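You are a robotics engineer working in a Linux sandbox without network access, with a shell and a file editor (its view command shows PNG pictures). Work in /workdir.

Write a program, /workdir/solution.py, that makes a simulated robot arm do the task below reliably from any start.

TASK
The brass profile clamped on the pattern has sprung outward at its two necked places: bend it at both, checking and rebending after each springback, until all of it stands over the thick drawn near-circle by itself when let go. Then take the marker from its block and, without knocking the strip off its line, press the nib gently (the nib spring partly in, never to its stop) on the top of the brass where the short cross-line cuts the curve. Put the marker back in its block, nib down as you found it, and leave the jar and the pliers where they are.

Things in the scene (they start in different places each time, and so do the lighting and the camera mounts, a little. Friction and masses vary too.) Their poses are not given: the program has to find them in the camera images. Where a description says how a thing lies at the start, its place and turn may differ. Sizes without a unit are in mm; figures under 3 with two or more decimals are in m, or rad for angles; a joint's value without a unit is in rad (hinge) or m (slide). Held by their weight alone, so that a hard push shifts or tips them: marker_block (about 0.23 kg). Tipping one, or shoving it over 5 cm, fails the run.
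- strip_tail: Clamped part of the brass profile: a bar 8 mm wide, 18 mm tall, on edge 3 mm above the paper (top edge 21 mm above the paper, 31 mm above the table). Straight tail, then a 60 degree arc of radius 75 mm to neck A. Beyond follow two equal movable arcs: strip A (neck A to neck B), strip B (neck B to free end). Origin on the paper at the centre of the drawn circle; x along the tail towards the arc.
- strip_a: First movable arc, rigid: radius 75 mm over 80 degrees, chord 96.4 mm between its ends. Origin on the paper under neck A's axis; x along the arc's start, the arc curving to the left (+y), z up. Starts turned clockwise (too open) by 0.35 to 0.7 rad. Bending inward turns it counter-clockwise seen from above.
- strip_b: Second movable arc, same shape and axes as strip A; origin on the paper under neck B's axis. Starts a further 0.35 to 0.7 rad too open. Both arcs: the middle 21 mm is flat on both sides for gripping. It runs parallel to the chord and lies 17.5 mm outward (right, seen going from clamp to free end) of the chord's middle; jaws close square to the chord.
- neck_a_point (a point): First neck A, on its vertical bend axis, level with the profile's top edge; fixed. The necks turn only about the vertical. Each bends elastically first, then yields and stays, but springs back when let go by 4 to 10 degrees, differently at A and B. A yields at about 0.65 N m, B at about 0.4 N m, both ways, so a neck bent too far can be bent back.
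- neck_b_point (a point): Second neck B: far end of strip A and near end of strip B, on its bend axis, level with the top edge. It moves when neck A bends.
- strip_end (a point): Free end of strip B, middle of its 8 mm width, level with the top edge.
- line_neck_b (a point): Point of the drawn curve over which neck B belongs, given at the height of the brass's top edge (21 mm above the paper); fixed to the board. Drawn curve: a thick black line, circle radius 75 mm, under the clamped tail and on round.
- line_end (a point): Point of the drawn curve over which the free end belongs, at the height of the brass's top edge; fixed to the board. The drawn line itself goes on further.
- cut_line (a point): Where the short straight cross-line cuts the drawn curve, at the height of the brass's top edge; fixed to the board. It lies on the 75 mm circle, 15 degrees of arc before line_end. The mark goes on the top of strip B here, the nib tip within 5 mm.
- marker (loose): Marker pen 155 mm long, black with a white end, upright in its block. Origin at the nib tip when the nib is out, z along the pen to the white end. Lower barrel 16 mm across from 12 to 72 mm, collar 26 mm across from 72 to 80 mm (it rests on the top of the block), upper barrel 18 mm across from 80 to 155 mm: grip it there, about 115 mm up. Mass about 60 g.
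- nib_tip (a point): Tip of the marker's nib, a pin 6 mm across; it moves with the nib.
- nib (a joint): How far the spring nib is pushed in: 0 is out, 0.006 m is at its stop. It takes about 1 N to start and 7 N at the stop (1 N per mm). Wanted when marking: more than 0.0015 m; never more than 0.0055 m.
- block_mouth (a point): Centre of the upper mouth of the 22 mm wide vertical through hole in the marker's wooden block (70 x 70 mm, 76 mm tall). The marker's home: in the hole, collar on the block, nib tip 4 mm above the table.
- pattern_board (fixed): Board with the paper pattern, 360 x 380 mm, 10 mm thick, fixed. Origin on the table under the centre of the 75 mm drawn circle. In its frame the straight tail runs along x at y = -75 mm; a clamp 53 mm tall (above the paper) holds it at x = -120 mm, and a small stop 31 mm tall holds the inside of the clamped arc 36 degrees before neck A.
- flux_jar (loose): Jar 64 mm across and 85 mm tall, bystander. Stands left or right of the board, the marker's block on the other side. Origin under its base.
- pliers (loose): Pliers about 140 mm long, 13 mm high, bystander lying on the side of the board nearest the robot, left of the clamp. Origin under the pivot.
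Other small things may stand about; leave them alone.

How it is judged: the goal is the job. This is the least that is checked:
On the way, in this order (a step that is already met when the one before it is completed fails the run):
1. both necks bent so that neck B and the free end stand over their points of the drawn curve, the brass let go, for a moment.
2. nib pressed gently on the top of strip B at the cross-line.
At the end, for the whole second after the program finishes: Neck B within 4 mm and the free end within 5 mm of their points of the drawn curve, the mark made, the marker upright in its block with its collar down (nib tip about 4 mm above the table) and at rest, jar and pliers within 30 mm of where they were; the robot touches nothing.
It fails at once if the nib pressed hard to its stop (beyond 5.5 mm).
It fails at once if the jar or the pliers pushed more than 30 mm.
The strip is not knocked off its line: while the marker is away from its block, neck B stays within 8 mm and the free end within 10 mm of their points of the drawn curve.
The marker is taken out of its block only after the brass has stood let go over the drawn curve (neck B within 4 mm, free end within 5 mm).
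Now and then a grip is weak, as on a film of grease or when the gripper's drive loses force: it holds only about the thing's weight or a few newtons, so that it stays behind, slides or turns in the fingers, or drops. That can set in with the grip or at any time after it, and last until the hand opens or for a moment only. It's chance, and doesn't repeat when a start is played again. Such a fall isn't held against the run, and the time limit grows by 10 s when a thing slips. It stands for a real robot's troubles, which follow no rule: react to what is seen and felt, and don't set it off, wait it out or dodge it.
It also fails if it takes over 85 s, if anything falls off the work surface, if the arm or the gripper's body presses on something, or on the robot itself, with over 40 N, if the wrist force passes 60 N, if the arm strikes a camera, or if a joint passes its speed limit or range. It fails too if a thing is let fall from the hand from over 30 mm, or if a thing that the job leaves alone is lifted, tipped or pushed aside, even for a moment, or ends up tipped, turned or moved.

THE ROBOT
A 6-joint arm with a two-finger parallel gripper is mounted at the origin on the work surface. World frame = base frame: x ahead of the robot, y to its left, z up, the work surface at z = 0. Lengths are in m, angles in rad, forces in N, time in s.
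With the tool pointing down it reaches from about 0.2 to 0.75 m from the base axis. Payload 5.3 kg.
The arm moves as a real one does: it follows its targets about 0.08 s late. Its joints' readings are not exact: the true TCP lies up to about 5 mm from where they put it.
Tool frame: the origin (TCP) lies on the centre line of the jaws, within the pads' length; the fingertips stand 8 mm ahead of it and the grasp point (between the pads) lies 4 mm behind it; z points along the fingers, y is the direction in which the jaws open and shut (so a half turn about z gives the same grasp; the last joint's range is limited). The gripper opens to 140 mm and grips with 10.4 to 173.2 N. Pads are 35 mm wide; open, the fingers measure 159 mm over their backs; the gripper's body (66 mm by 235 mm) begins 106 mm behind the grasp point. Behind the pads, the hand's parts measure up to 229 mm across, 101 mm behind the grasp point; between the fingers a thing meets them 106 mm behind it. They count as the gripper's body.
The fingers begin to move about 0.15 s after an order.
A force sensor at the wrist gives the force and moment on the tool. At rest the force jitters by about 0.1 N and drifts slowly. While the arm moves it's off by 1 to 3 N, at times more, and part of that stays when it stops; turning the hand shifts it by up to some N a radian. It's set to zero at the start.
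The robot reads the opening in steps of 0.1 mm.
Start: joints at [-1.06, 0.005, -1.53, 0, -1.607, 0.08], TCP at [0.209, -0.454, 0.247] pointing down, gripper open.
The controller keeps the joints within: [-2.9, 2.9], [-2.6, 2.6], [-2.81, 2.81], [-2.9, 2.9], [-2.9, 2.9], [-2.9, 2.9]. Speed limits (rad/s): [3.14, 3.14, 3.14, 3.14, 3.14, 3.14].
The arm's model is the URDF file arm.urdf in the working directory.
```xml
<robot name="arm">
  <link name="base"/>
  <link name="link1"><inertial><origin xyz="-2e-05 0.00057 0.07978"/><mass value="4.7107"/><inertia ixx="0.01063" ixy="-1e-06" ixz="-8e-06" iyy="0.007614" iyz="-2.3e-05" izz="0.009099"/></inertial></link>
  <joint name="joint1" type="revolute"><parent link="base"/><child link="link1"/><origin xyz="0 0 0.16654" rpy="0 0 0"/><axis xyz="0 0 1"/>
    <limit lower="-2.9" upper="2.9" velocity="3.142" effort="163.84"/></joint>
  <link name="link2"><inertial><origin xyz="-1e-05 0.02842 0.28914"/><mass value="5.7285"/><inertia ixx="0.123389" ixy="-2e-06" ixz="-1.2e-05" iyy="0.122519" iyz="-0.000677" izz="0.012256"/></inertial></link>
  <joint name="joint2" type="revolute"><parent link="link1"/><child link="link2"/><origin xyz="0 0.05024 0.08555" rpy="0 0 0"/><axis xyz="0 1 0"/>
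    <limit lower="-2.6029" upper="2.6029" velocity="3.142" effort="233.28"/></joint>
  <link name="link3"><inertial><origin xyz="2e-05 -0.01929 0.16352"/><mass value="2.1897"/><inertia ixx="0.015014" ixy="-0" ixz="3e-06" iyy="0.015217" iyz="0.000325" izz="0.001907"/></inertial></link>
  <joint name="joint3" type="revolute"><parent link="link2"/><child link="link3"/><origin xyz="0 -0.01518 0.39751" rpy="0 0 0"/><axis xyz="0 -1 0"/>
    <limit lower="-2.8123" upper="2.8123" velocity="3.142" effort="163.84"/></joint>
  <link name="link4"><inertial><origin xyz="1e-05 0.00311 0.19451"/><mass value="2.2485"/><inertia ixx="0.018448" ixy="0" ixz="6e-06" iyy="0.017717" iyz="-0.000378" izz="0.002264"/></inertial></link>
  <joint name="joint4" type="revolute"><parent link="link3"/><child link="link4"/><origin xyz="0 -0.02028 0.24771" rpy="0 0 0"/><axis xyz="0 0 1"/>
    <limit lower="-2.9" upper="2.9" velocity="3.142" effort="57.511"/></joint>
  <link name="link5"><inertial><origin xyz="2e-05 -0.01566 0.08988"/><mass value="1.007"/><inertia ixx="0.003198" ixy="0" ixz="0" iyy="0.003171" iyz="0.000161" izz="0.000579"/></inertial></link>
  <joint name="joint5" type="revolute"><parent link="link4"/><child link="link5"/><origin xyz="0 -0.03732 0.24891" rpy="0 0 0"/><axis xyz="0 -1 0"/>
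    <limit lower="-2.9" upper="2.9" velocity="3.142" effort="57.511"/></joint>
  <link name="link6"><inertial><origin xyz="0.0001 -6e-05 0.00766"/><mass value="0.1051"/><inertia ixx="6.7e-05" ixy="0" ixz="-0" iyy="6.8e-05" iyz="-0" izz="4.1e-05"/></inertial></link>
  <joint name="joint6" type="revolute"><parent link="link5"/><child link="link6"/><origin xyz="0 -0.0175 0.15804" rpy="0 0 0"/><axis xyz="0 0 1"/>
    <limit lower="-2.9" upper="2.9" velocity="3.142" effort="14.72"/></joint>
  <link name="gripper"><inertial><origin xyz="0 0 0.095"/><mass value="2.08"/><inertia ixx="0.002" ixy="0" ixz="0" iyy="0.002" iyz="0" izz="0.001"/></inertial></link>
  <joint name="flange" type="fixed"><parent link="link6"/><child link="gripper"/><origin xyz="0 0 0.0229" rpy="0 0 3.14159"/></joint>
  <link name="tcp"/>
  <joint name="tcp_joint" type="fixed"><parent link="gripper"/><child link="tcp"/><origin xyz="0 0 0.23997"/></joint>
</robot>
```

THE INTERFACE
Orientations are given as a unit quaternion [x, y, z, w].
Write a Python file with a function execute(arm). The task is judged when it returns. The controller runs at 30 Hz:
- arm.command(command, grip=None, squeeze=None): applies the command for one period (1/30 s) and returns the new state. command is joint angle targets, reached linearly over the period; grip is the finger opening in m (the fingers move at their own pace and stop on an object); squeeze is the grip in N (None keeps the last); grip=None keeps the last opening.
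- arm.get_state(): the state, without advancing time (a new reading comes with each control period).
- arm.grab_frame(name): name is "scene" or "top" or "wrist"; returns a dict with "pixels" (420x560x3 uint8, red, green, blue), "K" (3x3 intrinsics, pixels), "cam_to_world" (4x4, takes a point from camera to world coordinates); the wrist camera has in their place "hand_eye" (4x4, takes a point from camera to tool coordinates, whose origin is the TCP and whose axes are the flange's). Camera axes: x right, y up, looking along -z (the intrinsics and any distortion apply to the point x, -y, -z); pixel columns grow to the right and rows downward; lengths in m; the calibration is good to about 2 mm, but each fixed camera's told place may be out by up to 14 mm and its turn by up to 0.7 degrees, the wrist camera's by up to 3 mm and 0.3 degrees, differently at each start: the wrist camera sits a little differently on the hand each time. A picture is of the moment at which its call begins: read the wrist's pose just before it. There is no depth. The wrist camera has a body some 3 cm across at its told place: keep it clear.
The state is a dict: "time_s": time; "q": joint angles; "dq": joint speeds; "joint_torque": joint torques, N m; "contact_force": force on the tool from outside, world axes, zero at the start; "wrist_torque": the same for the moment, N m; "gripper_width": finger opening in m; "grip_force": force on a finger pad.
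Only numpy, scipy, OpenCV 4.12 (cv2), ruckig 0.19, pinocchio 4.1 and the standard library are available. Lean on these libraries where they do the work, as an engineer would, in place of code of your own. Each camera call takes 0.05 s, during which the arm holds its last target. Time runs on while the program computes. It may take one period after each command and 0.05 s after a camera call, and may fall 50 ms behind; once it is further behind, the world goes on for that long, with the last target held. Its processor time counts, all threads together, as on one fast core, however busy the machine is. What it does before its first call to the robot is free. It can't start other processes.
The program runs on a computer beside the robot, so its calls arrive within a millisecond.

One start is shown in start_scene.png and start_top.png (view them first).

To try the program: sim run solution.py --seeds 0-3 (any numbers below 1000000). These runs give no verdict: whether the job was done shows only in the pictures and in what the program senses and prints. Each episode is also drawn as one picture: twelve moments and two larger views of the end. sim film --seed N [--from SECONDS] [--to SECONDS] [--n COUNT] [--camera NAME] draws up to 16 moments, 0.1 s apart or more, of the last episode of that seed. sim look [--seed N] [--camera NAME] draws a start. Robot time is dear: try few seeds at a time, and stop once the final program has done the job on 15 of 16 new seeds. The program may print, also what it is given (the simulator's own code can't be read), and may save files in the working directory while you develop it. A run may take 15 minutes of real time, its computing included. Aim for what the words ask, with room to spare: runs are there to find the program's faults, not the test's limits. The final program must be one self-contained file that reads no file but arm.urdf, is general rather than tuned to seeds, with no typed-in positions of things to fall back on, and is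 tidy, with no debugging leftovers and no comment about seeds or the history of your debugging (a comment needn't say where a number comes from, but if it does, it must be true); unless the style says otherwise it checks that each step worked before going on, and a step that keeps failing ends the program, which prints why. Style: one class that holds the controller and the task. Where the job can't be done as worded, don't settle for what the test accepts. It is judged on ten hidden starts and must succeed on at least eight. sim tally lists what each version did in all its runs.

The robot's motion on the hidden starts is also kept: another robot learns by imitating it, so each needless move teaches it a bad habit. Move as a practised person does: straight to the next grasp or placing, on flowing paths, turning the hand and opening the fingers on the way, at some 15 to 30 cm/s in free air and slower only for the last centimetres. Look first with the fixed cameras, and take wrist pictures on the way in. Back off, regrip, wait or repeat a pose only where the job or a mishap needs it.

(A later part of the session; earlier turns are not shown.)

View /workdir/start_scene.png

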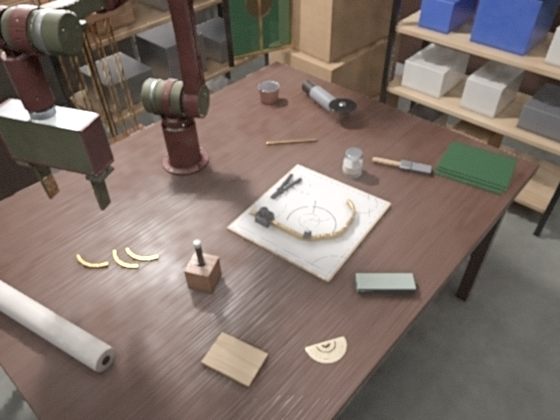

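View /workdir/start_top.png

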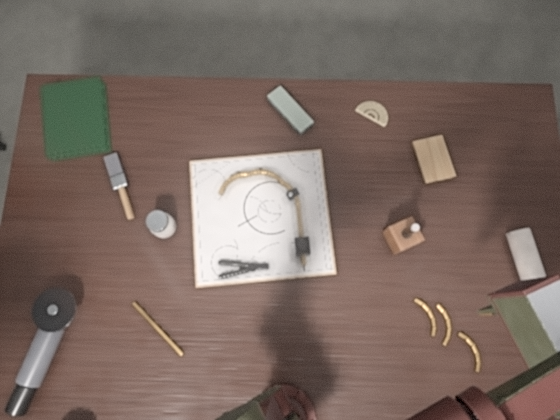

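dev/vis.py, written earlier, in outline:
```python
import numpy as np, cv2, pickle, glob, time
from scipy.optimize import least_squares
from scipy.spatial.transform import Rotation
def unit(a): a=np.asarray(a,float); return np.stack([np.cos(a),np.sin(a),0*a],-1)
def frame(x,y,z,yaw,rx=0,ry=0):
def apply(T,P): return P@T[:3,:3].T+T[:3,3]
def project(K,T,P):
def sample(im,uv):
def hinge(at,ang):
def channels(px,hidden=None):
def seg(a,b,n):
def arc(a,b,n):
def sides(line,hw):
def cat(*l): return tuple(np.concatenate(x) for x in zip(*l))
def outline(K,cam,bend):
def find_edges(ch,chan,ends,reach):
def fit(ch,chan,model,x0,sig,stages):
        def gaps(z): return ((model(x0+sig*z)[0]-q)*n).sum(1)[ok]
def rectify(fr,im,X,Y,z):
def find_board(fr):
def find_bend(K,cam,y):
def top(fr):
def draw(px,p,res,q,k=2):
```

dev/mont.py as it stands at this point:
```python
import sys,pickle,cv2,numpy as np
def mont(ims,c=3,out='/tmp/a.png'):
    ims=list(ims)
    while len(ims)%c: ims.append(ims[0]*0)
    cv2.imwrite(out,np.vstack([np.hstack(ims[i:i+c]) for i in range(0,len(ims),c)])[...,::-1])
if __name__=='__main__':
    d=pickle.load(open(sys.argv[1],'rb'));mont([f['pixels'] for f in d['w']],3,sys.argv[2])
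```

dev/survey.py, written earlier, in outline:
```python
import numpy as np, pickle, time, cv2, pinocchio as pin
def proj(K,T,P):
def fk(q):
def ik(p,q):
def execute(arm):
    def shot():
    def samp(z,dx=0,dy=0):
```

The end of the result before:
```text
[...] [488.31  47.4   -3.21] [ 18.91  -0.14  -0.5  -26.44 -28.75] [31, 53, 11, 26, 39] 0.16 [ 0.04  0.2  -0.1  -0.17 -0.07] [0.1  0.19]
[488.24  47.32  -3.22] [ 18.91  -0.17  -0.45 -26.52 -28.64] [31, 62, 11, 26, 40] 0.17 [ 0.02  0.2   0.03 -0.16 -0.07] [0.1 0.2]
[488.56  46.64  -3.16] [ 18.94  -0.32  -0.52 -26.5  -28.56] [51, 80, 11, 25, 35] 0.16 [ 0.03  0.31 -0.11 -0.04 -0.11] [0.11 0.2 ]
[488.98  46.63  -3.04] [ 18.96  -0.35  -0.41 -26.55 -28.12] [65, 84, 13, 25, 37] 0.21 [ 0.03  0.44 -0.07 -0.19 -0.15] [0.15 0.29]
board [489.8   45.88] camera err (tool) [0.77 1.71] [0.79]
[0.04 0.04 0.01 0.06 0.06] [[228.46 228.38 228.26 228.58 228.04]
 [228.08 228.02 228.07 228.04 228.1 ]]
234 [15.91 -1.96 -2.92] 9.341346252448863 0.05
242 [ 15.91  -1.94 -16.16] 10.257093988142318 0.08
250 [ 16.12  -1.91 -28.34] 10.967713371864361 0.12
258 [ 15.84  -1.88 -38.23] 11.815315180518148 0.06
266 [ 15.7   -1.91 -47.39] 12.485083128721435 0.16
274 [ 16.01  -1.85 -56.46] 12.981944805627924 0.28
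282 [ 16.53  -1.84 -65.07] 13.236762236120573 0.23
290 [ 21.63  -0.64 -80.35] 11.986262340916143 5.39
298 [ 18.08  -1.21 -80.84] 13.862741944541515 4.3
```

```bash
cd /workdir/dev; cat > t4.py <<'E'
from vis import *; from mont import mont
import os;os.chdir('..');from survey import fk
np.set_printoptions(precision=2,suppress=True,linewidth=200)
d=pickle.load(open(sorted(glob.glob('data/survey*'))[1],'rb'))
for st,q in d['s'][:40:3]+d['s'][72:142:2]+d['s'][180:200:2]:
    print(round(st['time_s'],2),fk(q)[:3,3]*1e3,(fk(st['q'])-fk(q))[:3,3]*1e3,st['contact_force'],round(st['gripper_width']*1e3,1))
ims=[]
for f in sorted(glob.glob('data/start*')):
    fr=pickle.load(open(f,'rb'))['top'];t=time.process_time()
    X,Y=np.meshgrid(np.arange(.15,.8,.003),np.arange(-.6,.6,.003))
    im=fr['pixels'].min(2).astype('f4')
    cap=np.nan_to_num(rectify(fr,im,X,Y,.157))
    ring=np.zeros((15,15),'u1');cv2.circle(ring,(7,7),6,1)
    sc=cap-cv2.dilate(cap,ring)
    bar=np.nan_to_num(np.mean([rectify(fr,fr['pixels'][...,0].astype('f4'),X,Y,z) for z in(.08,.095)],0),nan=255)
    blk=np.nan_to_num(rectify(fr,fr['pixels'][...,0].astype('f4'),X,Y,.076))
    r2=np.zeros((21,21),'u1');cv2.circle(r2,(10,10),8,1)
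    sc2=cv2.filter2D(blk,-1,r2.astype('f4')/int(r2.sum()))-bar
    sc3=cap-cv2.filter2D(cap,-1,ring.astype('f4')/int(ring.sum()))
    out=[]
    for s in(sc,np.minimum(sc3,2*sc2),np.minimum(sc3,2*sc2)+sc):
        s=s.copy();i=np.unravel_index(s.argmax(),s.shape);v=s[i];s[np.hypot(X-X[i],Y-Y[i])<.03]=0;j=np.unravel_index(s.argmax(),s.shape)
        out+=[X[i],Y[i],v,s.max()]
    print(np.array(out),round(time.process_time()-t,3))
E
python3 -W ignore t4.py
```

```text
0.36 [ 208.76 -454.04  246.03] [-0.01 -0.02 -0.  ] [ 0.15  0.03 -0.05] 140.3
0.46 [ 209.37 -452.88  245.97] [-0.62 -1.18  0.05] [-0.16 -0.13 -0.15] 140.3
0.56 [ 211.82 -448.18  245.76] [-2.44 -4.29  0.1 ] [-0.27 -0.92  0.48] 126.1
0.66 [ 217.06 -438.17  245.32] [-4.62 -7.5   0.03] [-0.53 -1.29 -0.47] 98.1
0.76 [ 225.64 -421.75  244.58] [ -6.91 -11.08   0.18] [-0.8  -0.95 -1.12] 69.4
0.86 [ 237.82 -398.48  243.54] [ -9.26 -15.29   0.51] [-1.46 -1.34 -0.69] 61.1
0.96 [ 253.53 -368.43  242.19] [-11.46 -19.92   0.85] [ 0.19 -1.56 -0.73] 60.1
1.06 [ 272.5  -332.16  240.57] [-13.17 -24.59   1.18] [-2.01 -1.76  0.79] 60.0
1.16 [ 294.25 -290.57  238.7 ] [-14.18 -28.88   1.49] [-1.76 -1.75 -1.58] 60.0
1.26 [ 318.14 -244.9   236.65] [-14.62 -32.2    1.78] [-0.18  0.33 -0.33] 60.0
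1.36 [ 343.41 -196.57  234.49] [-15.06 -33.99   2.03] [ 1.07 -0.16  0.65] 60.0
1.46 [ 369.25 -147.16  232.27] [-16.27 -34.1    2.21] [ 1.52  1.88 -1.24] 60.0
1.56 [394.81 -98.29 230.09] [-19.38 -32.8    2.36] [-0.78  1.54 -0.36] 60.0
1.66 [419.24 -51.57 227.99] [-20.43 -31.42   1.36] [ 0.    3.16 -1.14] 60.0
2.81 [512.5  126.75 220.  ] [-0.4  -0.16  0.02] [ 0.83  1.2  -0.02] 60.0
2.92 [512.59 126.84 219.73] [-0.29 -0.18  0.21] [0.59 1.17 0.08] 60.0
2.99 [513.11 127.36 218.08] [-0.47 -0.6   1.6 ] [0.13 0.92 0.21] 60.0
3.06 [514.33 128.59 214.21] [-0.41 -1.04  4.52] [0.19 0.36 0.39] 53.4
3.12 [516.34 130.62 207.81] [ 0.35 -1.28  8.8 ] [1.03 0.61 2.36] 43.4
3.19 [519.12 133.41 199.01] [ 0.52 -1.67 12.22] [1.28 0.64 1.31] 40.8
3.26 [522.51 136.83 188.26] [-0.46 -2.36 13.72] [1.13 1.24 0.87] 40.2
3.33 [526.3  140.64 176.23] [-1.51 -2.95 14.18] [ 0.26  1.24 -0.06] 40.0
3.39 [530.22 144.6  163.77] [-2.   -3.19 14.26] [1.05 0.41 0.01] 40.0
3.46 [534.01 148.41 151.74] [-2.03 -3.09 13.7 ] [0.81 1.09 0.35] 40.0
3.52 [537.4  151.83 140.99] [-1.77 -2.73 12.35] [-0.43  1.54 -0.95] 40.0
3.59 [540.17 154.62 132.19] [-1.31 -2.16 10.25] [ 1.2   1.49 -1.84] 40.0
3.66 [542.19 156.65 125.79] [-0.92 -1.52  7.47] [ 1.12  1.51 -1.88] 40.0
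3.73 [543.41 157.88 121.92] [-0.54 -0.86  4.55] [ 1.81  1.89 -1.93] 40.0
3.79 [543.93 158.4  120.27] [-0.13 -0.27  2.05] [ 1.56  1.7  -1.18] 40.0
3.86 [544.02 158.49 120.  ] [0.18 0.13 0.51] [ 1.01  1.5  -0.92] 40.0
3.92 [544.02 158.49 120.  ] [0.3  0.23 0.21] [0.81 1.09 0.12] 40.0
3.99 [544.02 158.49 120.  ] [0.3  0.23 0.17] [0.82 1.17 0.14] 40.0
4.06 [544.02 158.49 120.  ] [0.23 0.2  0.1 ] [0.98 1.32 0.11] 40.0
4.17 [544.02 158.49 119.96] [0.11 0.15 0.02] [0.92 1.19 0.06] 40.0
4.24 [544.02 158.49 119.04] [-0.03  0.1   0.8 ] [1.13 1.34 0.31] 40.0
4.31 [544.02 158.49 116.13] [0.13 0.16 2.91] [1.27 1.12 0.63] 40.0
4.38 [544.02 158.49 110.87] [0.43 0.27 5.62] [1.2  1.14 1.95] 40.0
4.44 [544.02 158.49 103.49] [0.44 0.27 7.77] [0.86 0.83 1.58] 40.0
4.51 [544.02 158.49  94.67] [0.32 0.23 9.08] [0.99 1.47 1.07] 40.0
4.58 [544.02 158.49  85.33] [0.12 0.16 9.4 ] [1.67 1.   1.08] 40.0
4.64 [544.02 158.49  76.51] [-0.09  0.08  8.7 ] [ 1.78  0.88 -0.  ] 40.0
4.71 [544.02 158.49  69.13] [-0.3   0.    7.09] [ 1.58  0.06 -1.07] 40.0
4.78 [544.02 158.49  63.87] [-0.45 -0.05  4.88] [ 1.08  0.89 -0.89] 40.0
4.84 [544.02 158.49  60.96] [-0.51 -0.07  2.49] [ 1.18  1.28 -1.03] 40.0
4.91 [544.02 158.49  60.04] [-0.46 -0.05  0.53] [ 0.79  1.03 -1.03] 40.0
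4.97 [544.02 158.49  60.  ] [-0.29  0.   -0.29] [ 0.85  0.86 -0.37] 40.0
5.04 [544.02 158.49  60.  ] [-0.13  0.06 -0.3 ] [ 0.87  1.09 -0.01] 40.0
5.11 [544.02 158.49  60.  ] [-0.12  0.06 -0.3 ] [ 0.96  0.94 -0.  ] 40.0
5.17 [544.02 158.49  60.  ] [-0.12  0.07 -0.29] [0.91 1.02 0.08] 40.0
6.56 [457.14 134.47  60.  ] [-0.77 -0.37 -2.33] [1.13 4.56 0.01] 40.0
6.62 [457.14 134.47  60.  ] [-0.52 -0.25 -1.66] [ 1.21  4.61 -0.09] 40.0
6.74 [457.14 134.47  60.  ] [-0.2  -0.07 -0.76] [0.95 4.28 0.21] 40.0
6.81 [457.14 134.47  60.  ] [-0.07  0.   -0.42] [ 1.02  4.63 -0.2 ] 40.0
6.88 [457.14 134.47  60.  ] [ 0.01  0.05 -0.19] [ 1.04  4.58 -0.06] 38.9
6.94 [457.14 134.47  60.  ] [ 0.06  0.08 -0.04] [ 1.07  4.63 -0.08] 25.8
7.01 [457.14 134.47  60.  ] [0.09 0.1  0.04] [ 1.04  4.38 -0.01] 14.0
7.08 [457.14 134.47  60.  ] [0.1  0.11 0.09] [1.03 4.52 0.09] 11.0
7.14 [457.14 134.47  60.  ] [0.11 0.11 0.11] [ 1.09  4.44 -0.05] 10.3
7.21 [457.14 134.47  60.  ] [0.12 0.12 0.12] [ 1.02  4.36 -0.05] 10.1
[  0.41   0.39 104.94  77.19   0.41   0.38 131.61  78.38   0.41   0.39 233.92  80.83] 0.118
[  0.27   0.55  94.81  93.81   0.41  -0.42 135.08  98.37   0.41  -0.42 227.99  98.31] 0.156
[  0.47  -0.43 110.78  40.2    0.48  -0.43 155.44 109.44   0.48  -0.43 259.12 109.31] 0.066
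[  0.45  -0.39 102.3   64.6    0.46  -0.39 143.8   79.07   0.45  -0.39 244.04 100.43] 0.094
[  0.46   0.35 109.93  69.14   0.46   0.35 144.14  85.83   0.46   0.35 253.83  88.89] 0.067
[  0.43   0.39 111.54  78.16   0.43   0.39 138.85  72.6    0.43   0.39 248.34 110.84] 0.082
[  0.47   0.34  96.31  82.25   0.47   0.34 123.8   74.88   0.47   0.34 219.73  84.11] 0.078
[  0.54   0.3  101.01  70.31   0.53   0.3  131.66  86.56   0.54   0.3  231.79  85.38] 0.086
[  0.46   0.4  105.71  79.43   0.46   0.4  137.38  78.03   0.46   0.4  243.09  95.72] 0.095
[  0.47  -0.41  99.58  98.12   0.47  -0.41 116.33  69.91   0.47  -0.41 215.91 106.47] 0.102
[  0.41   0.41 111.84  78.94   0.41   0.41 139.5   84.36   0.41   0.41 251.34 118.95] 0.091
[  0.54  -0.42 106.93  80.25   0.54  -0.42 141.82  75.73   0.54  -0.42 247.33  71.32] 0.086
[  0.43   0.41 105.04  70.07   0.43   0.41 129.7  108.89   0.43   0.41 231.52 164.4 ] 0.07
[  0.46   0.42 103.61  67.45   0.46   0.43 131.05  96.03   0.46   0.42 232.75 139.95] 0.119
[  0.48   0.37 107.26  76.69   0.48   0.37 136.51  76.7    0.48   0.37 243.76  82.83] 0.07
[  0.4    0.42 114.48  57.6    0.4    0.42 153.78  86.98   0.4    0.42 268.26 104.67] 0.081
[  0.26   0.55  72.68  72.61   0.48   0.39 125.58  77.98   0.48   0.39 197.89  94.01] 0.098
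[  0.49  -0.32 109.4   67.82   0.49  -0.32 145.48  86.94   0.49  -0.32 251.01 109.65] 0.092
[  0.46   0.35  82.3   61.85   0.46   0.35 107.17  66.72   0.46   0.35 189.47  71.08] 0.091
[  0.49  -0.37 102.03  76.94   0.49  -0.37 122.98  65.18   0.49  -0.37 224.42  79.15] 0.14
```

```bash
cd /workdir; cat > solution.py <<'E'
"""Bend the brass profile back over its drawn curve, mark it, and put the marker away."""
from types import SimpleNamespace

import cv2
import numpy as np
import pinocchio as pin
import ruckig

PERIOD = 1 / 30

# Board frame: origin on the table under the centre of the drawn circle.
BOARD_CENTRE = np.array([-0.020, 0.030, 0.0])
BOARD_HALF = np.array([0.180, 0.190, 0.0])
PAPER_Z, BRASS_Z = 0.010, 0.031
RADIUS, BRASS_HALF, INK_HALF = 0.075, 0.0039, 0.0011
NECK_A, NECK_B, FLAT_B, CUT, FREE_END = np.radians([-30, 50, 90, 115, 130])

MARKER_LENGTH, MARKER_RADIUS = 0.155, 0.009
NIB_HOME_Z, BLOCK_TOP = 0.004, 0.076
NIB_REACH = 0.111

OPENING = 0.050
BRASS_GRIP_Z = 0.025
BRASS_SQUEEZE, MARKER_SQUEEZE = 60.0, 40.0
FAST, STEADY, SLOW = 0.28, 0.18, 0.09

RED, BLUE, INK, YELLOW = range(4)
EDGE, LINE, TAIL, ARC_A, ARC_B = range(5)
UP = np.array([0.0, 0.0, 1.0])


def heading(angle):
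    angle = np.asarray(angle, float)
    return np.stack([np.cos(angle), np.sin(angle), np.zeros_like(angle)], -1)


def placement(position, yaw=0.0, lean=(0.0, 0.0)):
    matrix = np.eye(4)
    matrix[:3, :3] = pin.exp3(np.array([*lean, 0.0])) @ pin.exp3(yaw * UP)
    matrix[:3, 3] = position
    return matrix


def turn_about(pivot, yaw=0.0, lean=(0.0, 0.0)):
    return placement(pivot, yaw, lean) @ placement(-pivot)


def transform(matrix, points):
    return points @ matrix[:3, :3].T + matrix[:3, 3]


def tool_matrix(pose):
    matrix = placement(pose[:3], pose[3])
    matrix[:3, :3] = matrix[:3, :3] @ pin.exp3(np.array([0.0, -pose[4], 0.0])) * [1, -1, -1]
    return matrix


def arc_placements(bend):
    first = turn_about(RADIUS * heading(NECK_A), bend[0])
    return first, first @ turn_about(RADIUS * heading(NECK_B), bend[1])


def project(intrinsics, camera, points):
    local = (points - camera[:3, 3]) @ camera[:3, :3]
    return intrinsics[:2, 2] + local[..., :2] * [-intrinsics[0, 0], intrinsics[1, 1]] / local[..., 2:]


def sample(image, pixels):
    return cv2.remap(image, pixels.astype(np.float32), None, cv2.INTER_LINEAR, borderValue=np.nan)


def grid(centre, half, step):
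    x, y = np.meshgrid(*(np.arange(-h, h + step / 2, step) for h in half))
    return np.stack([x + centre[0], y + centre[1], np.zeros_like(x)], -1)


def straight(start, end, count):
    points = np.linspace(start, end, count)
    return np.stack([points, points + 0.01 * np.subtract(end, start)])


def curved(start, end, count, radius=RADIUS):
    angles = np.linspace(start, end, count)
    return radius * heading([angles, angles + 0.01 * (end - start)])


def both_sides(outline, half_width):
    right = np.cross(outline[1] - outline[0], UP)
    right *= half_width / np.linalg.norm(right, axis=1, keepdims=True)
    return np.hstack([outline + right, (outline - right)[::-1]])


def pattern_outline():
    corners = BOARD_CENTRE + BOARD_HALF * [[-1, -1, 0], [1, -1, 0], [1, 1, 0], [-1, 1, 0]]
    rim = [straight(corners[i - 1], corners[i], 24)[:, 1:-1] for i in range(4)]
    lines = [curved(-0.2, 3.45, 40), straight(0.05 * heading(CUT), 0.10 * heading(CUT), 10)]
    tail = [straight([-0.085, -RADIUS, 0], [0, -RADIUS, 0], 10), curved(NECK_A - 0.35, NECK_A - 0.1, 4)]
    parts = [np.hstack(rim) + PAPER_Z * UP,
             both_sides(np.hstack(lines), -INK_HALF) + PAPER_Z * UP,
             both_sides(np.hstack(tail), BRASS_HALF) + BRASS_Z * UP,
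             both_sides(curved(NECK_A + 0.12, NECK_B - 0.12, 20), BRASS_HALF) + BRASS_Z * UP,
             both_sides(curved(NECK_B + 0.12, FREE_END - 0.04, 28), BRASS_HALF) + BRASS_Z * UP]
    return np.hstack(parts), np.repeat(range(len(parts)), [part.shape[1] for part in parts])


def faces_away(outline, eye):
    right = np.cross(outline[1] - outline[0], UP)
    sight = eye - outline[0]
    return (right * sight).sum(1) < 0.02 * sight[:, 2] * np.linalg.norm(right, axis=1)


def colour_layers(pixels):
    red, green, blue = cv2.split(cv2.GaussianBlur(pixels.astype(np.float32), (0, 0), 0.7))
    warm = (red + green) / 2
    few_blue, few_warm = blue[::8, ::8], warm[::8, ::8]
    white = few_blue >= np.percentile(few_blue, 90)
    yellow = warm - blue * np.float32(np.median(few_warm[white] / few_blue[white]))
    ink = red.copy()
    ink[cv2.dilate((yellow > 18).astype(np.uint8), None) > 0] = np.nan
    return np.stack([red, blue, ink, yellow])


def find_edges(layers, layer, outline, reach):
    along = outline[1] - outline[0]
    along /= np.linalg.norm(along, axis=1, keepdims=True)
    normal = along[:, ::-1] * [-1, 1]
    steps = np.arange(-reach - 1.5, reach + 1.6, 0.5)
    pixels = outline[0][:, None] + normal[:, None] * steps[:, None]
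    profile = np.empty(pixels.shape[:2])
    for index in np.unique(layer):
        rows = layer == index
        profile[rows] = sum(sample(layers[index], pixels[rows] + side * along[rows, None])
                            for side in (-0.7, 0.7)) / 2
    fall = profile[:, :-2] - profile[:, 2:]
    before, here, after, steps = fall[:, :-2], fall[:, 1:-1], fall[:, 2:], steps[2:-2]
    peaks = (here > 3) & (here >= before) & (here > after)
    best = np.where(peaks, here * np.exp(-0.5 * (steps / reach) ** 2), 0).argmax(1)
    pick = np.arange(len(best)), best
    found = peaks[pick] & np.isfinite(here[:, np.abs(steps) <= 0.5]).all(1)
    curvature = np.minimum((before - 2 * here + after)[pick], -1e-6)
    offset = steps[best] + 0.25 * (before - after)[pick] / curvature
    return outline[0] + normal * offset[:, None], normal, found


def fit_outline(layers, layer, model, guess, spread, stages):
    spread = np.asarray(spread)
    shift, identity = np.zeros(len(spread)), np.eye(len(spread))
    for reach, wanted in stages:
        outline = model(guess + spread * shift)
        edges, normal, found = find_edges(layers, layer, outline, reach)
        used = found & wanted
        gap = ((outline[0] - edges) * normal).sum(1)[used]
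        slope = np.stack([((model(guess + spread * (shift + 1e-3 * e))[0] - outline[0]) * normal).sum(1)[used]
                          for e in identity], 1) / 1e-3
        noise, step = max(0.5, reach / 8), np.zeros_like(shift)
        for scale in np.geomspace(reach, noise, 8):
            weight = (noise * (1 + ((gap + slope @ step) / scale) ** 2)) ** -2
            information = slope.T @ (slope * weight[:, None]) + identity
            step = -np.linalg.solve(information, slope.T @ (weight * gap) + shift)
        shift += step
    used[used] = np.abs(gap + slope @ step) < 1.0
    return SimpleNamespace(value=guess + spread * shift, matched=used,
                           error=spread * np.sqrt(np.diag(np.linalg.inv(information))))


class BrassBender:
    def __init__(self, arm):
        self.model = pin.buildModelFromUrdf("arm.urdf")
        self.data = self.model.createData()
        self.tcp = self.model.getFrameId("tcp")
        self.outline, self.part = pattern_outline()
        self.layer = np.array([RED, INK, YELLOW, YELLOW, YELLOW])[self.part]
        self.arm = arm
        self.state = arm.get_state()
        self.joints = np.array(self.state["q"])
        tool = self.forward(self.joints)
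        self.goal = np.array([*tool[:3, 3], np.arctan2(tool[1, 0], tool[0, 0]), 0.0])
        self.pose = self.goal.copy()
        self.strokes = []
        self.opening = self.squeeze = None
        self.mount_shift = np.zeros(3)

    def forward(self, joints):
        pin.framesForwardKinematics(self.model, self.data, np.asarray(joints))
        return self.data.oMf[self.tcp].homogeneous

    def inverse(self, pose, joints):
        target = tool_matrix(pose)
        for _ in range(3):
            tool = self.forward(joints)
            error = np.r_[target[:3, 3] - tool[:3, 3], pin.log3(target[:3, :3] @ tool[:3, :3].T)]
            jacobian = pin.computeFrameJacobian(self.model, self.data, joints, self.tcp, pin.LOCAL_WORLD_ALIGNED)
            joints = joints + np.linalg.solve(jacobian, error)
        return joints

    def start_path(self, path, speed):
        steps = np.diff([path(s) for s in np.linspace(0, 1, 9)], axis=0) * [1, 1, 1, 0.12, 0.25]
        length = np.linalg.norm(steps, axis=1).sum()
        if length < 1e-5:
            return
        request, profile = ruckig.InputParameter(1), ruckig.Trajectory(1)
        request.target_position = [1.0]
        request.max_velocity = [speed / length]
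        request.max_acceleration = [3 * speed / length]
        request.max_jerk = [15 * speed / length]
        ruckig.Ruckig(1).calculate(request, profile)
        self.strokes.append(SimpleNamespace(path=path, profile=profile, time=0.0, end=path(1.0)))
        self.goal = self.goal + path(1.0) - path(0.0)

    def start_move(self, pose, speed):
        change = pose - self.goal
        self.start_path(lambda s: s * change, speed)

    def start_rise(self, height, speed):
        self.start_move(np.r_[self.goal[:2], height, self.goal[3:]], speed)

    def time_left(self):
        return max((stroke.profile.duration - stroke.time for stroke in self.strokes), default=0.0)

    def tick(self):
        self.pose = self.goal.copy()
        for stroke in self.strokes:
            stroke.time = min(stroke.time + PERIOD, stroke.profile.duration)
            self.pose += stroke.path(stroke.profile.at_time(stroke.time)[0][0]) - stroke.end
        self.strokes = [stroke for stroke in self.strokes if stroke.time < stroke.profile.duration]
        self.joints = self.inverse(self.pose, self.joints)
        self.state = self.arm.command(self.joints, grip=self.opening, squeeze=self.squeeze)

    def follow(self, lead=0.0, until=lambda: False):
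        while self.time_left() > lead:
            self.tick()
            if until():
                return True
        return False

    def halt(self):
        self.goal, self.strokes = self.pose.copy(), []

    def wait(self, seconds):
        for _ in range(round(seconds / PERIOD)):
            self.tick()

    def close_jaws(self, squeeze):
        self.opening, self.squeeze = 0.0, squeeze
        for _ in range(40):
            width = self.state["gripper_width"]
            self.tick()
            if self.state["grip_force"] > 0.5 * squeeze and abs(width - self.state["gripper_width"]) < 2e-4:
                break
        return self.state["gripper_width"]

    def force(self):
        return np.asarray(self.state["contact_force"])

    def fixed_view(self, name):
        frame = self.arm.grab_frame(name)
        return SimpleNamespace(layers=colour_layers(frame["pixels"]), K=frame["K"], camera=frame["cam_to_world"])

    def wrist_view(self, calibrate=False):
        state = self.arm.get_state()
        frame = self.arm.grab_frame("wrist")
        layers, half = colour_layers(frame["pixels"]), state["gripper_width"] / 2
        if calibrate:
            self.calibrate_mount(layers, frame, half)
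        mount = placement(self.mount_shift) @ frame["hand_eye"]
        hand = np.zeros(layers.shape[1:], np.uint8)
        finger = [(-0.001, 0.010), (0.011, 0.010), (-0.001, -0.090), (0.019, -0.090)]
        carriage = [(0.0, -0.085), (0.085, -0.085), (0.0, -0.110), (0.085, -0.110)]
        for side in (-1, 1):
            for section in (finger, carriage):
                solid = np.array([(x, side * (half + y), z) for x in (-0.019, 0.018) for y, z in section])
                corners = project(frame["K"], mount, solid).round().astype(np.int32)
                cv2.fillConvexPoly(hand, cv2.convexHull(corners), 1)
        hand[int(project(frame["K"], mount, np.array([0.033, 0.0, -0.110]))[1]) - 6:] = 1
        layers[:, hand > 0] = np.nan
        tool = self.forward(state["q"])
        return SimpleNamespace(layers=layers, K=frame["K"], camera=tool @ mount, tool=tool, mount=mount)

    def calibrate_mount(self, layers, frame, half):
        back = straight([0.0168, half + 0.0090, 0.002], [0.0168, half + 0.0124, -0.046], 14)
        tip = straight([0.0168, half + 0.0040, 0.0075], [0.0168, half + 0.0070, 0.0075], 4)
        right = np.hstack([back, tip])
        outline = np.hstack([right, right[::-1] * [1, -1, 1]])
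        fit = fit_outline(layers, np.full(outline.shape[1], RED),
                          lambda shift: project(frame["K"], placement(shift) @ frame["hand_eye"], outline),
                          np.zeros(3), [0.002] * 3, [(8, True), (3, True), (2, True)])
        if fit.matched.mean() > 0.6:
            self.mount_shift = fit.value

    def board_matrix(self):
        return placement(self.board[:3], self.board[3])

    def search_board(self, view):
        step = 0.008
        places = grid([0.5, 0.0], [0.5, 0.56], step)
        bright = cv2.blur(view.layers[BLUE], (3, 3))
        bright = np.nan_to_num(sample(bright, project(view.K, view.camera, places + PAPER_Z * UP)))
        window = grid([0, 0], [37 * step] * 2, step)
        candidates = []
        for yaw in np.radians(np.arange(-42, 43, 3)):
            outside = (np.abs(transform(placement(0, -yaw), window)) - BOARD_HALF)[..., :2].max(-1)
            inner, outer = (-0.03 < outside) & (outside <= 0), (0 < outside) & (outside < 0.03)
            template = (inner / inner.sum() - outer / outer.sum()).astype(np.float32)
            _, contrast, _, (column, row) = cv2.minMaxLoc(cv2.matchTemplate(bright, template, cv2.TM_CCORR))
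            candidates.append((contrast, yaw, places[row + 37, column + 37]))
        contrast, yaw, centre = max(candidates, key=lambda candidate: candidate[0])
        if contrast < 30:
            raise RuntimeError("the pattern board is not in the top picture")
        self.board = np.r_[transform(placement(centre, yaw), -BOARD_CENTRE), yaw]

    def search_bend(self, view):
        angles = np.arange(-0.9, 0.4, 0.025)
        first, second = np.meshgrid(angles, angles)
        neck_a, neck_b = RADIUS * np.exp(1j * np.array([NECK_A, NECK_B]))
        along = np.exp(1j * np.linspace(0.1, 1.35, 8))
        arc_b = neck_b + neck_b * (along - 1) * np.exp(1j * second.reshape(-1, 1))
        both = np.hstack([np.broadcast_to(neck_a * along, arc_b.shape), arc_b])
        both = neck_a + (both - neck_a) * np.exp(1j * first.reshape(-1, 1))
        points = np.stack([both.real, both.imag, np.full(both.shape, BRASS_Z - 0.003)], -1)
        pixels = project(view.K, np.linalg.inv(self.board_matrix()) @ view.camera, points)
        score = np.nan_to_num(sample(view.layers[YELLOW], pixels), nan=15).clip(0, 60).mean(1)
        self.bend = np.array([first.flat[score.argmax()], second.flat[score.argmax()]])

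    def bent_outline(self, bend):
        outline = self.outline.copy()
        for part, matrix in zip((ARC_A, ARC_B), arc_placements(bend)):
            outline[:, self.part == part] = transform(matrix, outline[:, self.part == part])
        return outline

    def fit_pattern(self, view, pivot, stages):
        def camera(value):
            return np.linalg.inv(placement(value[:3], value[3])) @ turn_about(pivot, 0.0, value[4:6]) @ view.camera

        guess = np.r_[self.board, 0.0, 0.0, self.bend]
        sharp = (self.part < TAIL) | faces_away(self.bent_outline(self.bend), camera(guess)[:3, 3])
        return fit_outline(view.layers, self.layer,
                           lambda value: project(view.K, camera(value), self.bent_outline(value[6:])),
                           guess, [0.01, 0.01, 0.005, 0.02, 0.007, 0.007, 0.1, 0.1],
                           [(reach, sharp & np.isin(self.part, parts)) for reach, parts in stages])

    def measure_pattern(self, view, reach=6):
        pivot, everything = view.tool[:3, 3], range(5)
        if reach > 6:
            self.board = self.fit_pattern(view, pivot, [(reach, [EDGE]), (8, [EDGE, TAIL])]).value[:4]
        self.search_bend(view)
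        fit = self.fit_pattern(view, pivot, [(6, [EDGE, TAIL, ARC_A, ARC_B]), (3, everything), (2, everything)])
        self.board, self.bend = fit.value[:4], fit.value[6:]
        return fit

    def search_marker(self, view, centre, half, step):
        places = grid(centre, half, step)

        def at(layer, height):
            return sample(view.layers[layer], project(view.K, view.camera, places + (height + self.table_z) * UP))

        def ring(radius):
            size = round(radius / step)
            return cv2.circle(np.zeros((2 * size + 1,) * 2, np.uint8), (size, size), size, 1)

        def ring_mean(image, radius):
            return cv2.filter2D(np.nan_to_num(image), -1, ring(radius) / ring(radius).sum())

        end = np.nan_to_num(at(BLUE, NIB_HOME_Z + MARKER_LENGTH - 0.002))
        core = cv2.blur(end, (round(0.01 / step),) * 2)
        barrel = np.nan_to_num(at(RED, BLOCK_TOP + 0.004) + at(RED, BLOCK_TOP + 0.02), nan=510) / 2
        score = (core - cv2.dilate(end, ring(0.018))
                 + np.minimum(core - ring_mean(end, 0.018), 2 * (ring_mean(at(RED, BLOCK_TOP), 0.024) - barrel)))
        best = np.unravel_index(score.argmax(), score.shape)
        return places[best] + (NIB_HOME_Z + self.table_z) * UP, score[best]

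    def fit_marker_end(self, view):
        rim = curved(0.0, 2 * np.pi, 41, 1.0)[:, :-1]

        def outline(value):
            return rim * value[2] + [*value[:2], self.home[2] + MARKER_LENGTH]

        guess = np.r_[self.home[:2], MARKER_RADIUS]
        sharp = faces_away(outline(guess), view.camera[:3, 3])
        fit = fit_outline(view.layers, np.full(len(sharp), BLUE),
                          lambda value: project(view.K, view.camera, outline(value)),
                          guess, [0.005, 0.005, 0.0003], [(8, sharp), (3, sharp), (2, sharp)])
        self.home[:2] = fit.value[:2]
        return fit

    def brass_grip(self, bend, height=BRASS_GRIP_Z):
        arc = self.board_matrix() @ arc_placements(bend)[1]
        point = transform(arc, (RADIUS - 0.0007) * heading(FLAT_B) + height * UP)
        return np.array([*point, self.board[3] + bend.sum(), 0.0])

    def survey(self):
        view = self.fixed_view("top")
        self.search_board(view)
        self.bend, self.table_z = np.zeros(2), 0.0
        self.board = self.fit_pattern(view, self.board[:3], [(4, [EDGE])]).value[:4]
        self.search_bend(view)
        self.table_z = self.board[2]
        home, score = self.search_marker(view, self.board, [0.24, 0.56], 0.003)
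        self.home_on_board = transform(np.linalg.inv(self.board_matrix()), home)
        self.board[2] = 0.0

    def reach_brass(self):
        self.opening = OPENING
        self.start_move(self.brass_grip(self.bend, 0.17), FAST)
        self.follow(lead=0.5)
        self.measure_pattern(self.wrist_view(calibrate=True), reach=30)
        self.start_move(self.brass_grip(self.bend), STEADY)
        self.follow(lead=0.6)
        self.measure_pattern(self.wrist_view(calibrate=True))

    def bend_to(self, target):
        start, change = self.bend, target - self.bend
        self.start_path(lambda s: self.brass_grip(start + s * change), SLOW)
        self.follow()
        self.wait(0.15)

    def misfit(self):
        points = RADIUS * heading([NECK_B, FREE_END])
        return np.linalg.norm(transform(arc_placements(self.bend)[1], points) - points, axis=1)

    def shape_brass(self):
        overbend = np.radians([4.0, 4.0])
        spring = np.radians([7.0, 7.0])
        for attempt in range(3):
            self.start_move(self.brass_grip(self.bend), SLOW)
            self.follow(lead=0.1)
            self.close_jaws(BRASS_SQUEEZE)
            target = overbend.copy()
            self.bend_to(target)
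            self.bend, self.opening = target, OPENING
            self.bend_to(target - spring)
            self.wait(0.1)
            self.measure_pattern(self.wrist_view())
            print(np.degrees(target), np.degrees(self.bend), self.misfit())
            if (self.misfit() < [0.0012, 0.0018]).all():
                return
            spring = overbend = target - self.bend

    def take_marker(self):
        self.table_z = self.board[2]
        self.home = transform(self.board_matrix(), self.home_on_board)
        self.start_rise(0.22, STEADY)
        self.follow(until=lambda: self.pose[2] > 0.045)
        self.start_move(np.r_[self.home[:2], self.goal[2], self.board[3] + CUT - np.pi / 2, 0.0], FAST)
        self.follow(until=lambda: np.linalg.norm(self.pose[:2] - self.home[:2]) < 0.10)
        self.home, score = self.search_marker(self.wrist_view(), self.home, [0.06, 0.06], 0.0015)
        self.start_move(np.r_[self.home[:2], self.goal[2:]], SLOW)
        self.follow(lead=0.35)
        self.start_rise(self.home[2] + NIB_REACH, STEADY)
        self.follow(until=lambda: self.pose[2] < 0.165)
        self.fit_marker_end(self.wrist_view())
        self.start_move(np.r_[self.home[:2], self.goal[2:]], SLOW)
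        self.follow(lead=0.1)
        self.close_jaws(MARKER_SQUEEZE)
        self.wrist_view()

    def mark(self):
        clear = self.table_z + BLOCK_TOP + NIB_REACH
        self.start_rise(clear + 0.02, STEADY)
        self.follow(until=lambda: self.pose[2] > clear + 0.004)
        self.wrist_view()
        spot = transform(self.board_matrix(), RADIUS * heading(CUT) + BRASS_Z * UP)
        self.start_move(np.r_[spot[:2], self.goal[2:]], FAST)
        self.follow(lead=0.6)
        self.start_rise(spot[2] + NIB_REACH + 0.008, STEADY)
        self.follow()
        self.wait(0.1)
        self.measure_pattern(self.wrist_view())
        spot = transform(self.board_matrix() @ arc_placements(self.bend)[1], RADIUS * heading(CUT) + BRASS_Z * UP)
        self.start_move(np.r_[spot[:2], self.goal[2:]], SLOW)
        rest = self.force()[2]
        self.start_rise(spot[2] + NIB_REACH - 0.006, 0.008)
        self.follow(until=lambda: self.force()[2] - rest > 3.2)
        self.halt()
        self.wait(0.4)
        self.wrist_view()

    def stow(self):
        clear = self.table_z + BLOCK_TOP + NIB_REACH
        self.start_rise(clear + 0.02, STEADY)
        self.follow(until=lambda: self.pose[2] > clear - 0.035)
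        self.start_move(np.r_[self.home[:2], self.goal[2:]], FAST)
        self.follow(lead=0.1)
        self.wrist_view()
        self.start_rise(self.home[2] + NIB_REACH, SLOW)
        self.follow()
        self.opening = OPENING
        self.wait(0.3)
        self.start_rise(0.19, STEADY)
        self.follow()
        self.wrist_view()

    def run(self):
        self.survey()
        self.reach_brass()
        self.shape_brass()
        self.take_marker()
        self.mark()
        self.stow()


def execute(arm):
    try:
        BrassBender(arm).run()
    except RuntimeError as reason:
        print(f"Stopped: {reason}")
E
cat > dev/hook.py <<'E'


# ---- development recorder (appended to a copy of solution.py) ----
import pickle as _p, time as _t, traceback as _tb
class _Rec:
    def __init__(s,arm): s.arm=arm;s.log=[];s.frames=[]
    def get_state(s): s.last=s.arm.get_state();return s.last
    def command(s,q,grip=None,squeeze=None):
        s.last=s.arm.command(q,grip=grip,squeeze=squeeze);s.log.append((s.last,np.array(q),grip));return s.last
    def grab_frame(s,n):
        f=s.arm.grab_frame(n);s.frames.append(dict(f,name=n,state=s.last));return f
_exec=execute
def execute(arm):
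    np.set_printoptions(precision=2,suppress=True,linewidth=200)
    r=_Rec(arm);r.notes=[]
    def wrap(name,show):
        if not hasattr(BrassBender,name): return
        f=getattr(BrassBender,name);f=getattr(f,'raw',f)
        def g(self,*a,**k):
            r.notes.append((name,len(r.frames)-1,{n:np.copy(v) for n,v in vars(self).items() if isinstance(v,(np.ndarray,float))}))
            o=f(self,*a,**k);print(f"{self.state['time_s']:.2f} [{len(r.frames)-1}] {name}",show(self,o,a));return o
        g.raw=f;setattr(BrassBender,name,g)
    wrap('calibrate_mount',lambda s,o,a:s.mount_shift*1e3)
    wrap('measure_pattern',lambda s,o,a:(s.board[:3]*1e3,np.degrees(s.board[3:]),np.degrees(s.bend),s.misfit()*1e3,np.bincount(s.part[o.matched]) if hasattr(o,'matched') else o))
    wrap('search_marker',lambda s,o,a:o and (o[0]*1e3,o[1]) if isinstance(o,tuple) else o)
    wrap('fit_marker_end',lambda s,o,a:(s.home*1e3,(o.value[2]*1e3,o.matched.sum()) if hasattr(o,'value') else o))
    wrap('close_jaws',lambda s,o,a:(o,s.state['gripper_width'],s.state['grip_force'],s.force()))
    for n in _EXTRA: wrap(n,_EXTRA[n])
    try: _exec(r)
    except Exception: print(_tb.format_exc())
    name=f'data/run_{int(_t.time()*1000)%10**9}.pkl';print(name)
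    _p.dump(dict(log=r.log,frames=r.frames,notes=r.notes),open(name,'wb'))
_EXTRA={}
E
cat > dev/go.sh <<'E'
#!/bin/bash
cd /workdir; cat solution.py dev/hook.py $2 > dev/traced.py; sim run dev/traced.py --seeds $1
E
chmod +x dev/go.sh
cat > dev/t5.py <<'E'
import sys,pickle,glob,time;sys.path.insert(0,'.')
from solution import *
np.set_printoptions(precision=2,suppress=True,linewidth=200)
class Fake:
    def __init__(s,fr,st): s.fr=fr;s.st=st
    def get_state(s): return s.st
    def grab_frame(s,n): return s.fr[n]
if __name__=='__main__':
  for f in sorted(glob.glob('data/start*')):
    d=pickle.load(open(f,'rb'));b=BrassBender(Fake(d,d['state']));t=time.process_time();b.survey();t=time.process_time()-t
    b.wrist_view(True)
    print(b.board*1e3,b.bend,b.home_on_board*1e3,b.mount_shift*1e3,round(t,2))
  for f in sorted(glob.glob('data/survey*')):
    d=pickle.load(open(f,'rb'));a=Fake(d,d['w'][0]['state']);b=BrassBender(a);b.survey()
    for k,w in enumerate(d['w'][1:]):
        a.fr={'wrist':w};a.st=w['state'];t=time.process_time();v=b.wrist_view(k<8)
        if k<8: fit=b.measure_pattern(v,30 if k==0 else 6);print(b.mount_shift*1e3,b.board[:3]*1e3,np.degrees(b.bend),np.bincount(b.part[fit.matched]),round(time.process_time()-t,3))
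        else:
            b.table_z=b.board[2];h=transform(b.board_matrix(),b.home_on_board);b.home,sc=b.search_marker(v,h,[.06,.06],.0015);print(h*1e3,b.home*1e3,sc,end=' ');fit=b.fit_marker_end(v);print(fit.value*1e3,fit.matched.sum())
E
python3 dev/t5.py
```

```text
[479.91  -9.82   0.    58.94] [-0.37 -0.52] [-48.84 394.56   4.  ] [-0.73 -0.28  0.47] 0.3
[582.83  13.31   0.   -55.2 ] [-0.52 -0.65] [-152.95 -440.11    4.  ] [ 1.59 -0.4  -0.85] 0.19
[ 536.74  -19.87    0.   -182.41] [-0.35 -0.5 ] [  15.91 -417.03    4.  ] [-2.77 -0.69 -1.72] 0.19
[567.43  55.18   0.   -66.6 ] [-0.55 -0.47] [ -83.67 -458.58    4.  ] [-1.04 -0.4  -2.11] 0.19
[ 480.18  -15.52    0.   -118.36] [-0.45 -0.65] [-66.81 358.62   4.  ] [-0.3   0.23 -0.02] 0.2
[525.04  35.14   0.    58.19] [-0.7  -0.57] [-75.19 359.98   4.  ] [-0.36 -1.02  1.73] 0.2
[489.96 -25.41   0.    30.96] [-0.65 -0.5 ] [ -6.72 364.38   4.  ] [0.06 1.27 0.79] 0.22
[579.53  -9.28   0.   198.17] [-0.57 -0.67] [ 16.32 309.85   4.  ] [-0.78 -1.37 -0.58] 0.19
[ 521.98  -60.29    0.   -292.67] [-0.52 -0.37] [-191.03  426.      4.  ] [ 1.19  1.8  -1.97] 0.18
[ 473.3   -50.44    0.   -205.8 ] [-0.4  -0.67] [  68.1  -355.59    4.  ] [ 1.85 -1.13 -1.89] 0.2
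[ 550.62   -3.32    0.   -272.68] [-0.45 -0.45] [-246.75  358.81    4.  ] [0. 0. 0.] 0.2
[572.56  57.79   0.   -23.97] [-0.37 -0.67] [ -24.65 -473.73    4.  ] [-0.65 -1.66  0.57] 0.2
[608.71  40.22   0.   329.67] [-0.55 -0.57] [-57.17 407.45   4.  ] [ 0.62 -1.16  0.89] 0.18
[ 560.79  -27.4     0.   -323.2 ] [-0.55 -0.37] [-239.96  395.25    4.  ] [0. 0. 0.] 0.2
[544.12 -40.61   0.   -63.01] [-0.42 -0.47] [-82.45 401.6    4.  ] [-2.39  0.63  1.07] 0.21
[580.71  42.01   0.    70.42] [-0.55 -0.37] [-153.1   387.73    4.  ] [ 1.52  0.65 -0.64] 0.2
[ 494.28   -0.12    0.   -174.25] [-0.45 -0.6 ] [-73.7  384.04   4.  ] [ 0.49  2.16 -2.08] 0.2
[ 579.16    7.82    0.   -119.51] [-0.67 -0.55] [ -49.78 -340.36    4.  ] [ 1.12 -0.23  1.39] 0.2
[ 523.54   45.03    0.   -105.05] [-0.55 -0.7 ] [-100.18  292.11    4.  ] [-1.46 -0.41 -0.73] 0.17
[504.8  -42.34   0.     7.35] [-0.47 -0.4 ] [ -20.42 -328.86    4.  ] [-0.54 -0.14  0.64] 0.18
[ 1.41 -0.96  0.1 ] [497.8   17.24  -2.45] [-36.63 -38.12] [54 79 14 22 29] 0.043
[ 1.4  -0.96  0.16] [499.36  15.91  -3.14] [-36.4  -38.44] [61 79 14 25 26] 0.032
[ 1.45 -0.92 -0.03] [498.27  14.71  -1.6 ] [-36.48 -38.02] [ 31 100  14  19  18] 0.042
[ 1.43 -0.92 -0.2 ] [498.31  15.39  -1.88] [-36.48 -37.98] [16 94 11 19 12] 0.026
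[ 1.43 -0.94 -0.04] [498.27  15.09  -3.03] [-36.37 -38.81] [41 69 10 26 38] 0.026
[ 1.58 -0.87 -0.48] [498.4   14.82  -2.69] [-36.34 -38.91] [41 39 10 26 38] 0.03
[ 1.43 -0.98  0.04] [498.73  15.02  -2.87] [-36.45 -38.47] [56 92 11 24 41] 0.026
[ 1.46 -0.99  0.08] [499.3   15.2   -2.69] [-36.5  -38.11] [64 95 12 24 45] 0.027
[ 492.45 -301.95    1.31] [ 489.45 -303.45    1.31] 213.49875 [ 491.79 -302.46    8.94] 22
[ 492.45 -301.95    1.31] [ 490.95 -300.45    1.31] 207.61613 [ 491.51 -303.04    8.87] 22
[ 492.45 -301.95    1.31] [ 490.95 -301.95    1.31] 226.35382 [ 491.15 -303.7     8.81] 21
[ 1.    1.9  -0.24] [490.09  46.94  -3.48] [-26.35 -28.69] [62 79 16 22 28] 0.039
[ 0.92  1.92 -0.08] [490.73  46.25  -3.64] [-26.32 -28.79] [63 96 18 33 29] 0.034
[ 1.04  1.94 -0.36] [490.07  45.27  -2.25] [-26.46 -28.56] [ 28 100  15  19  33] 0.028
[ 0.98  1.94 -0.29] [489.89  45.85  -2.64] [-26.39 -28.58] [ 17 100  11  19  29] 0.028
[ 1.02  1.92 -0.48] [489.98  45.76  -2.74] [-26.42 -28.85] [37 57 11 26 46] 0.027
[ 1.17  2.02 -1.02] [490.02  45.64  -2.22] [-26.5  -28.75] [36 68 11 26 47] 0.027
[ 0.99  1.88 -0.25] [490.43  45.93  -2.96] [-26.48 -28.51] [57 83 11 24 39] 0.027
[ 1.04  1.88 -0.31] [490.99  46.01  -2.71] [-26.53 -28.21] [66 88 14 24 43] 0.023
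[ 448.3  -292.29    1.29] [ 446.8  -290.79    1.29] 129.48166 [ 448.26 -291.76    8.84] 22
[ 448.3  -292.29    1.29] [ 448.3  -290.79    1.29] 124.48825 [ 447.93 -292.11    8.75] 22
[ 448.3  -292.29    1.29] [ 446.8  -293.79    1.29] 114.818695 [ 447.65 -292.3     8.52] 22
```

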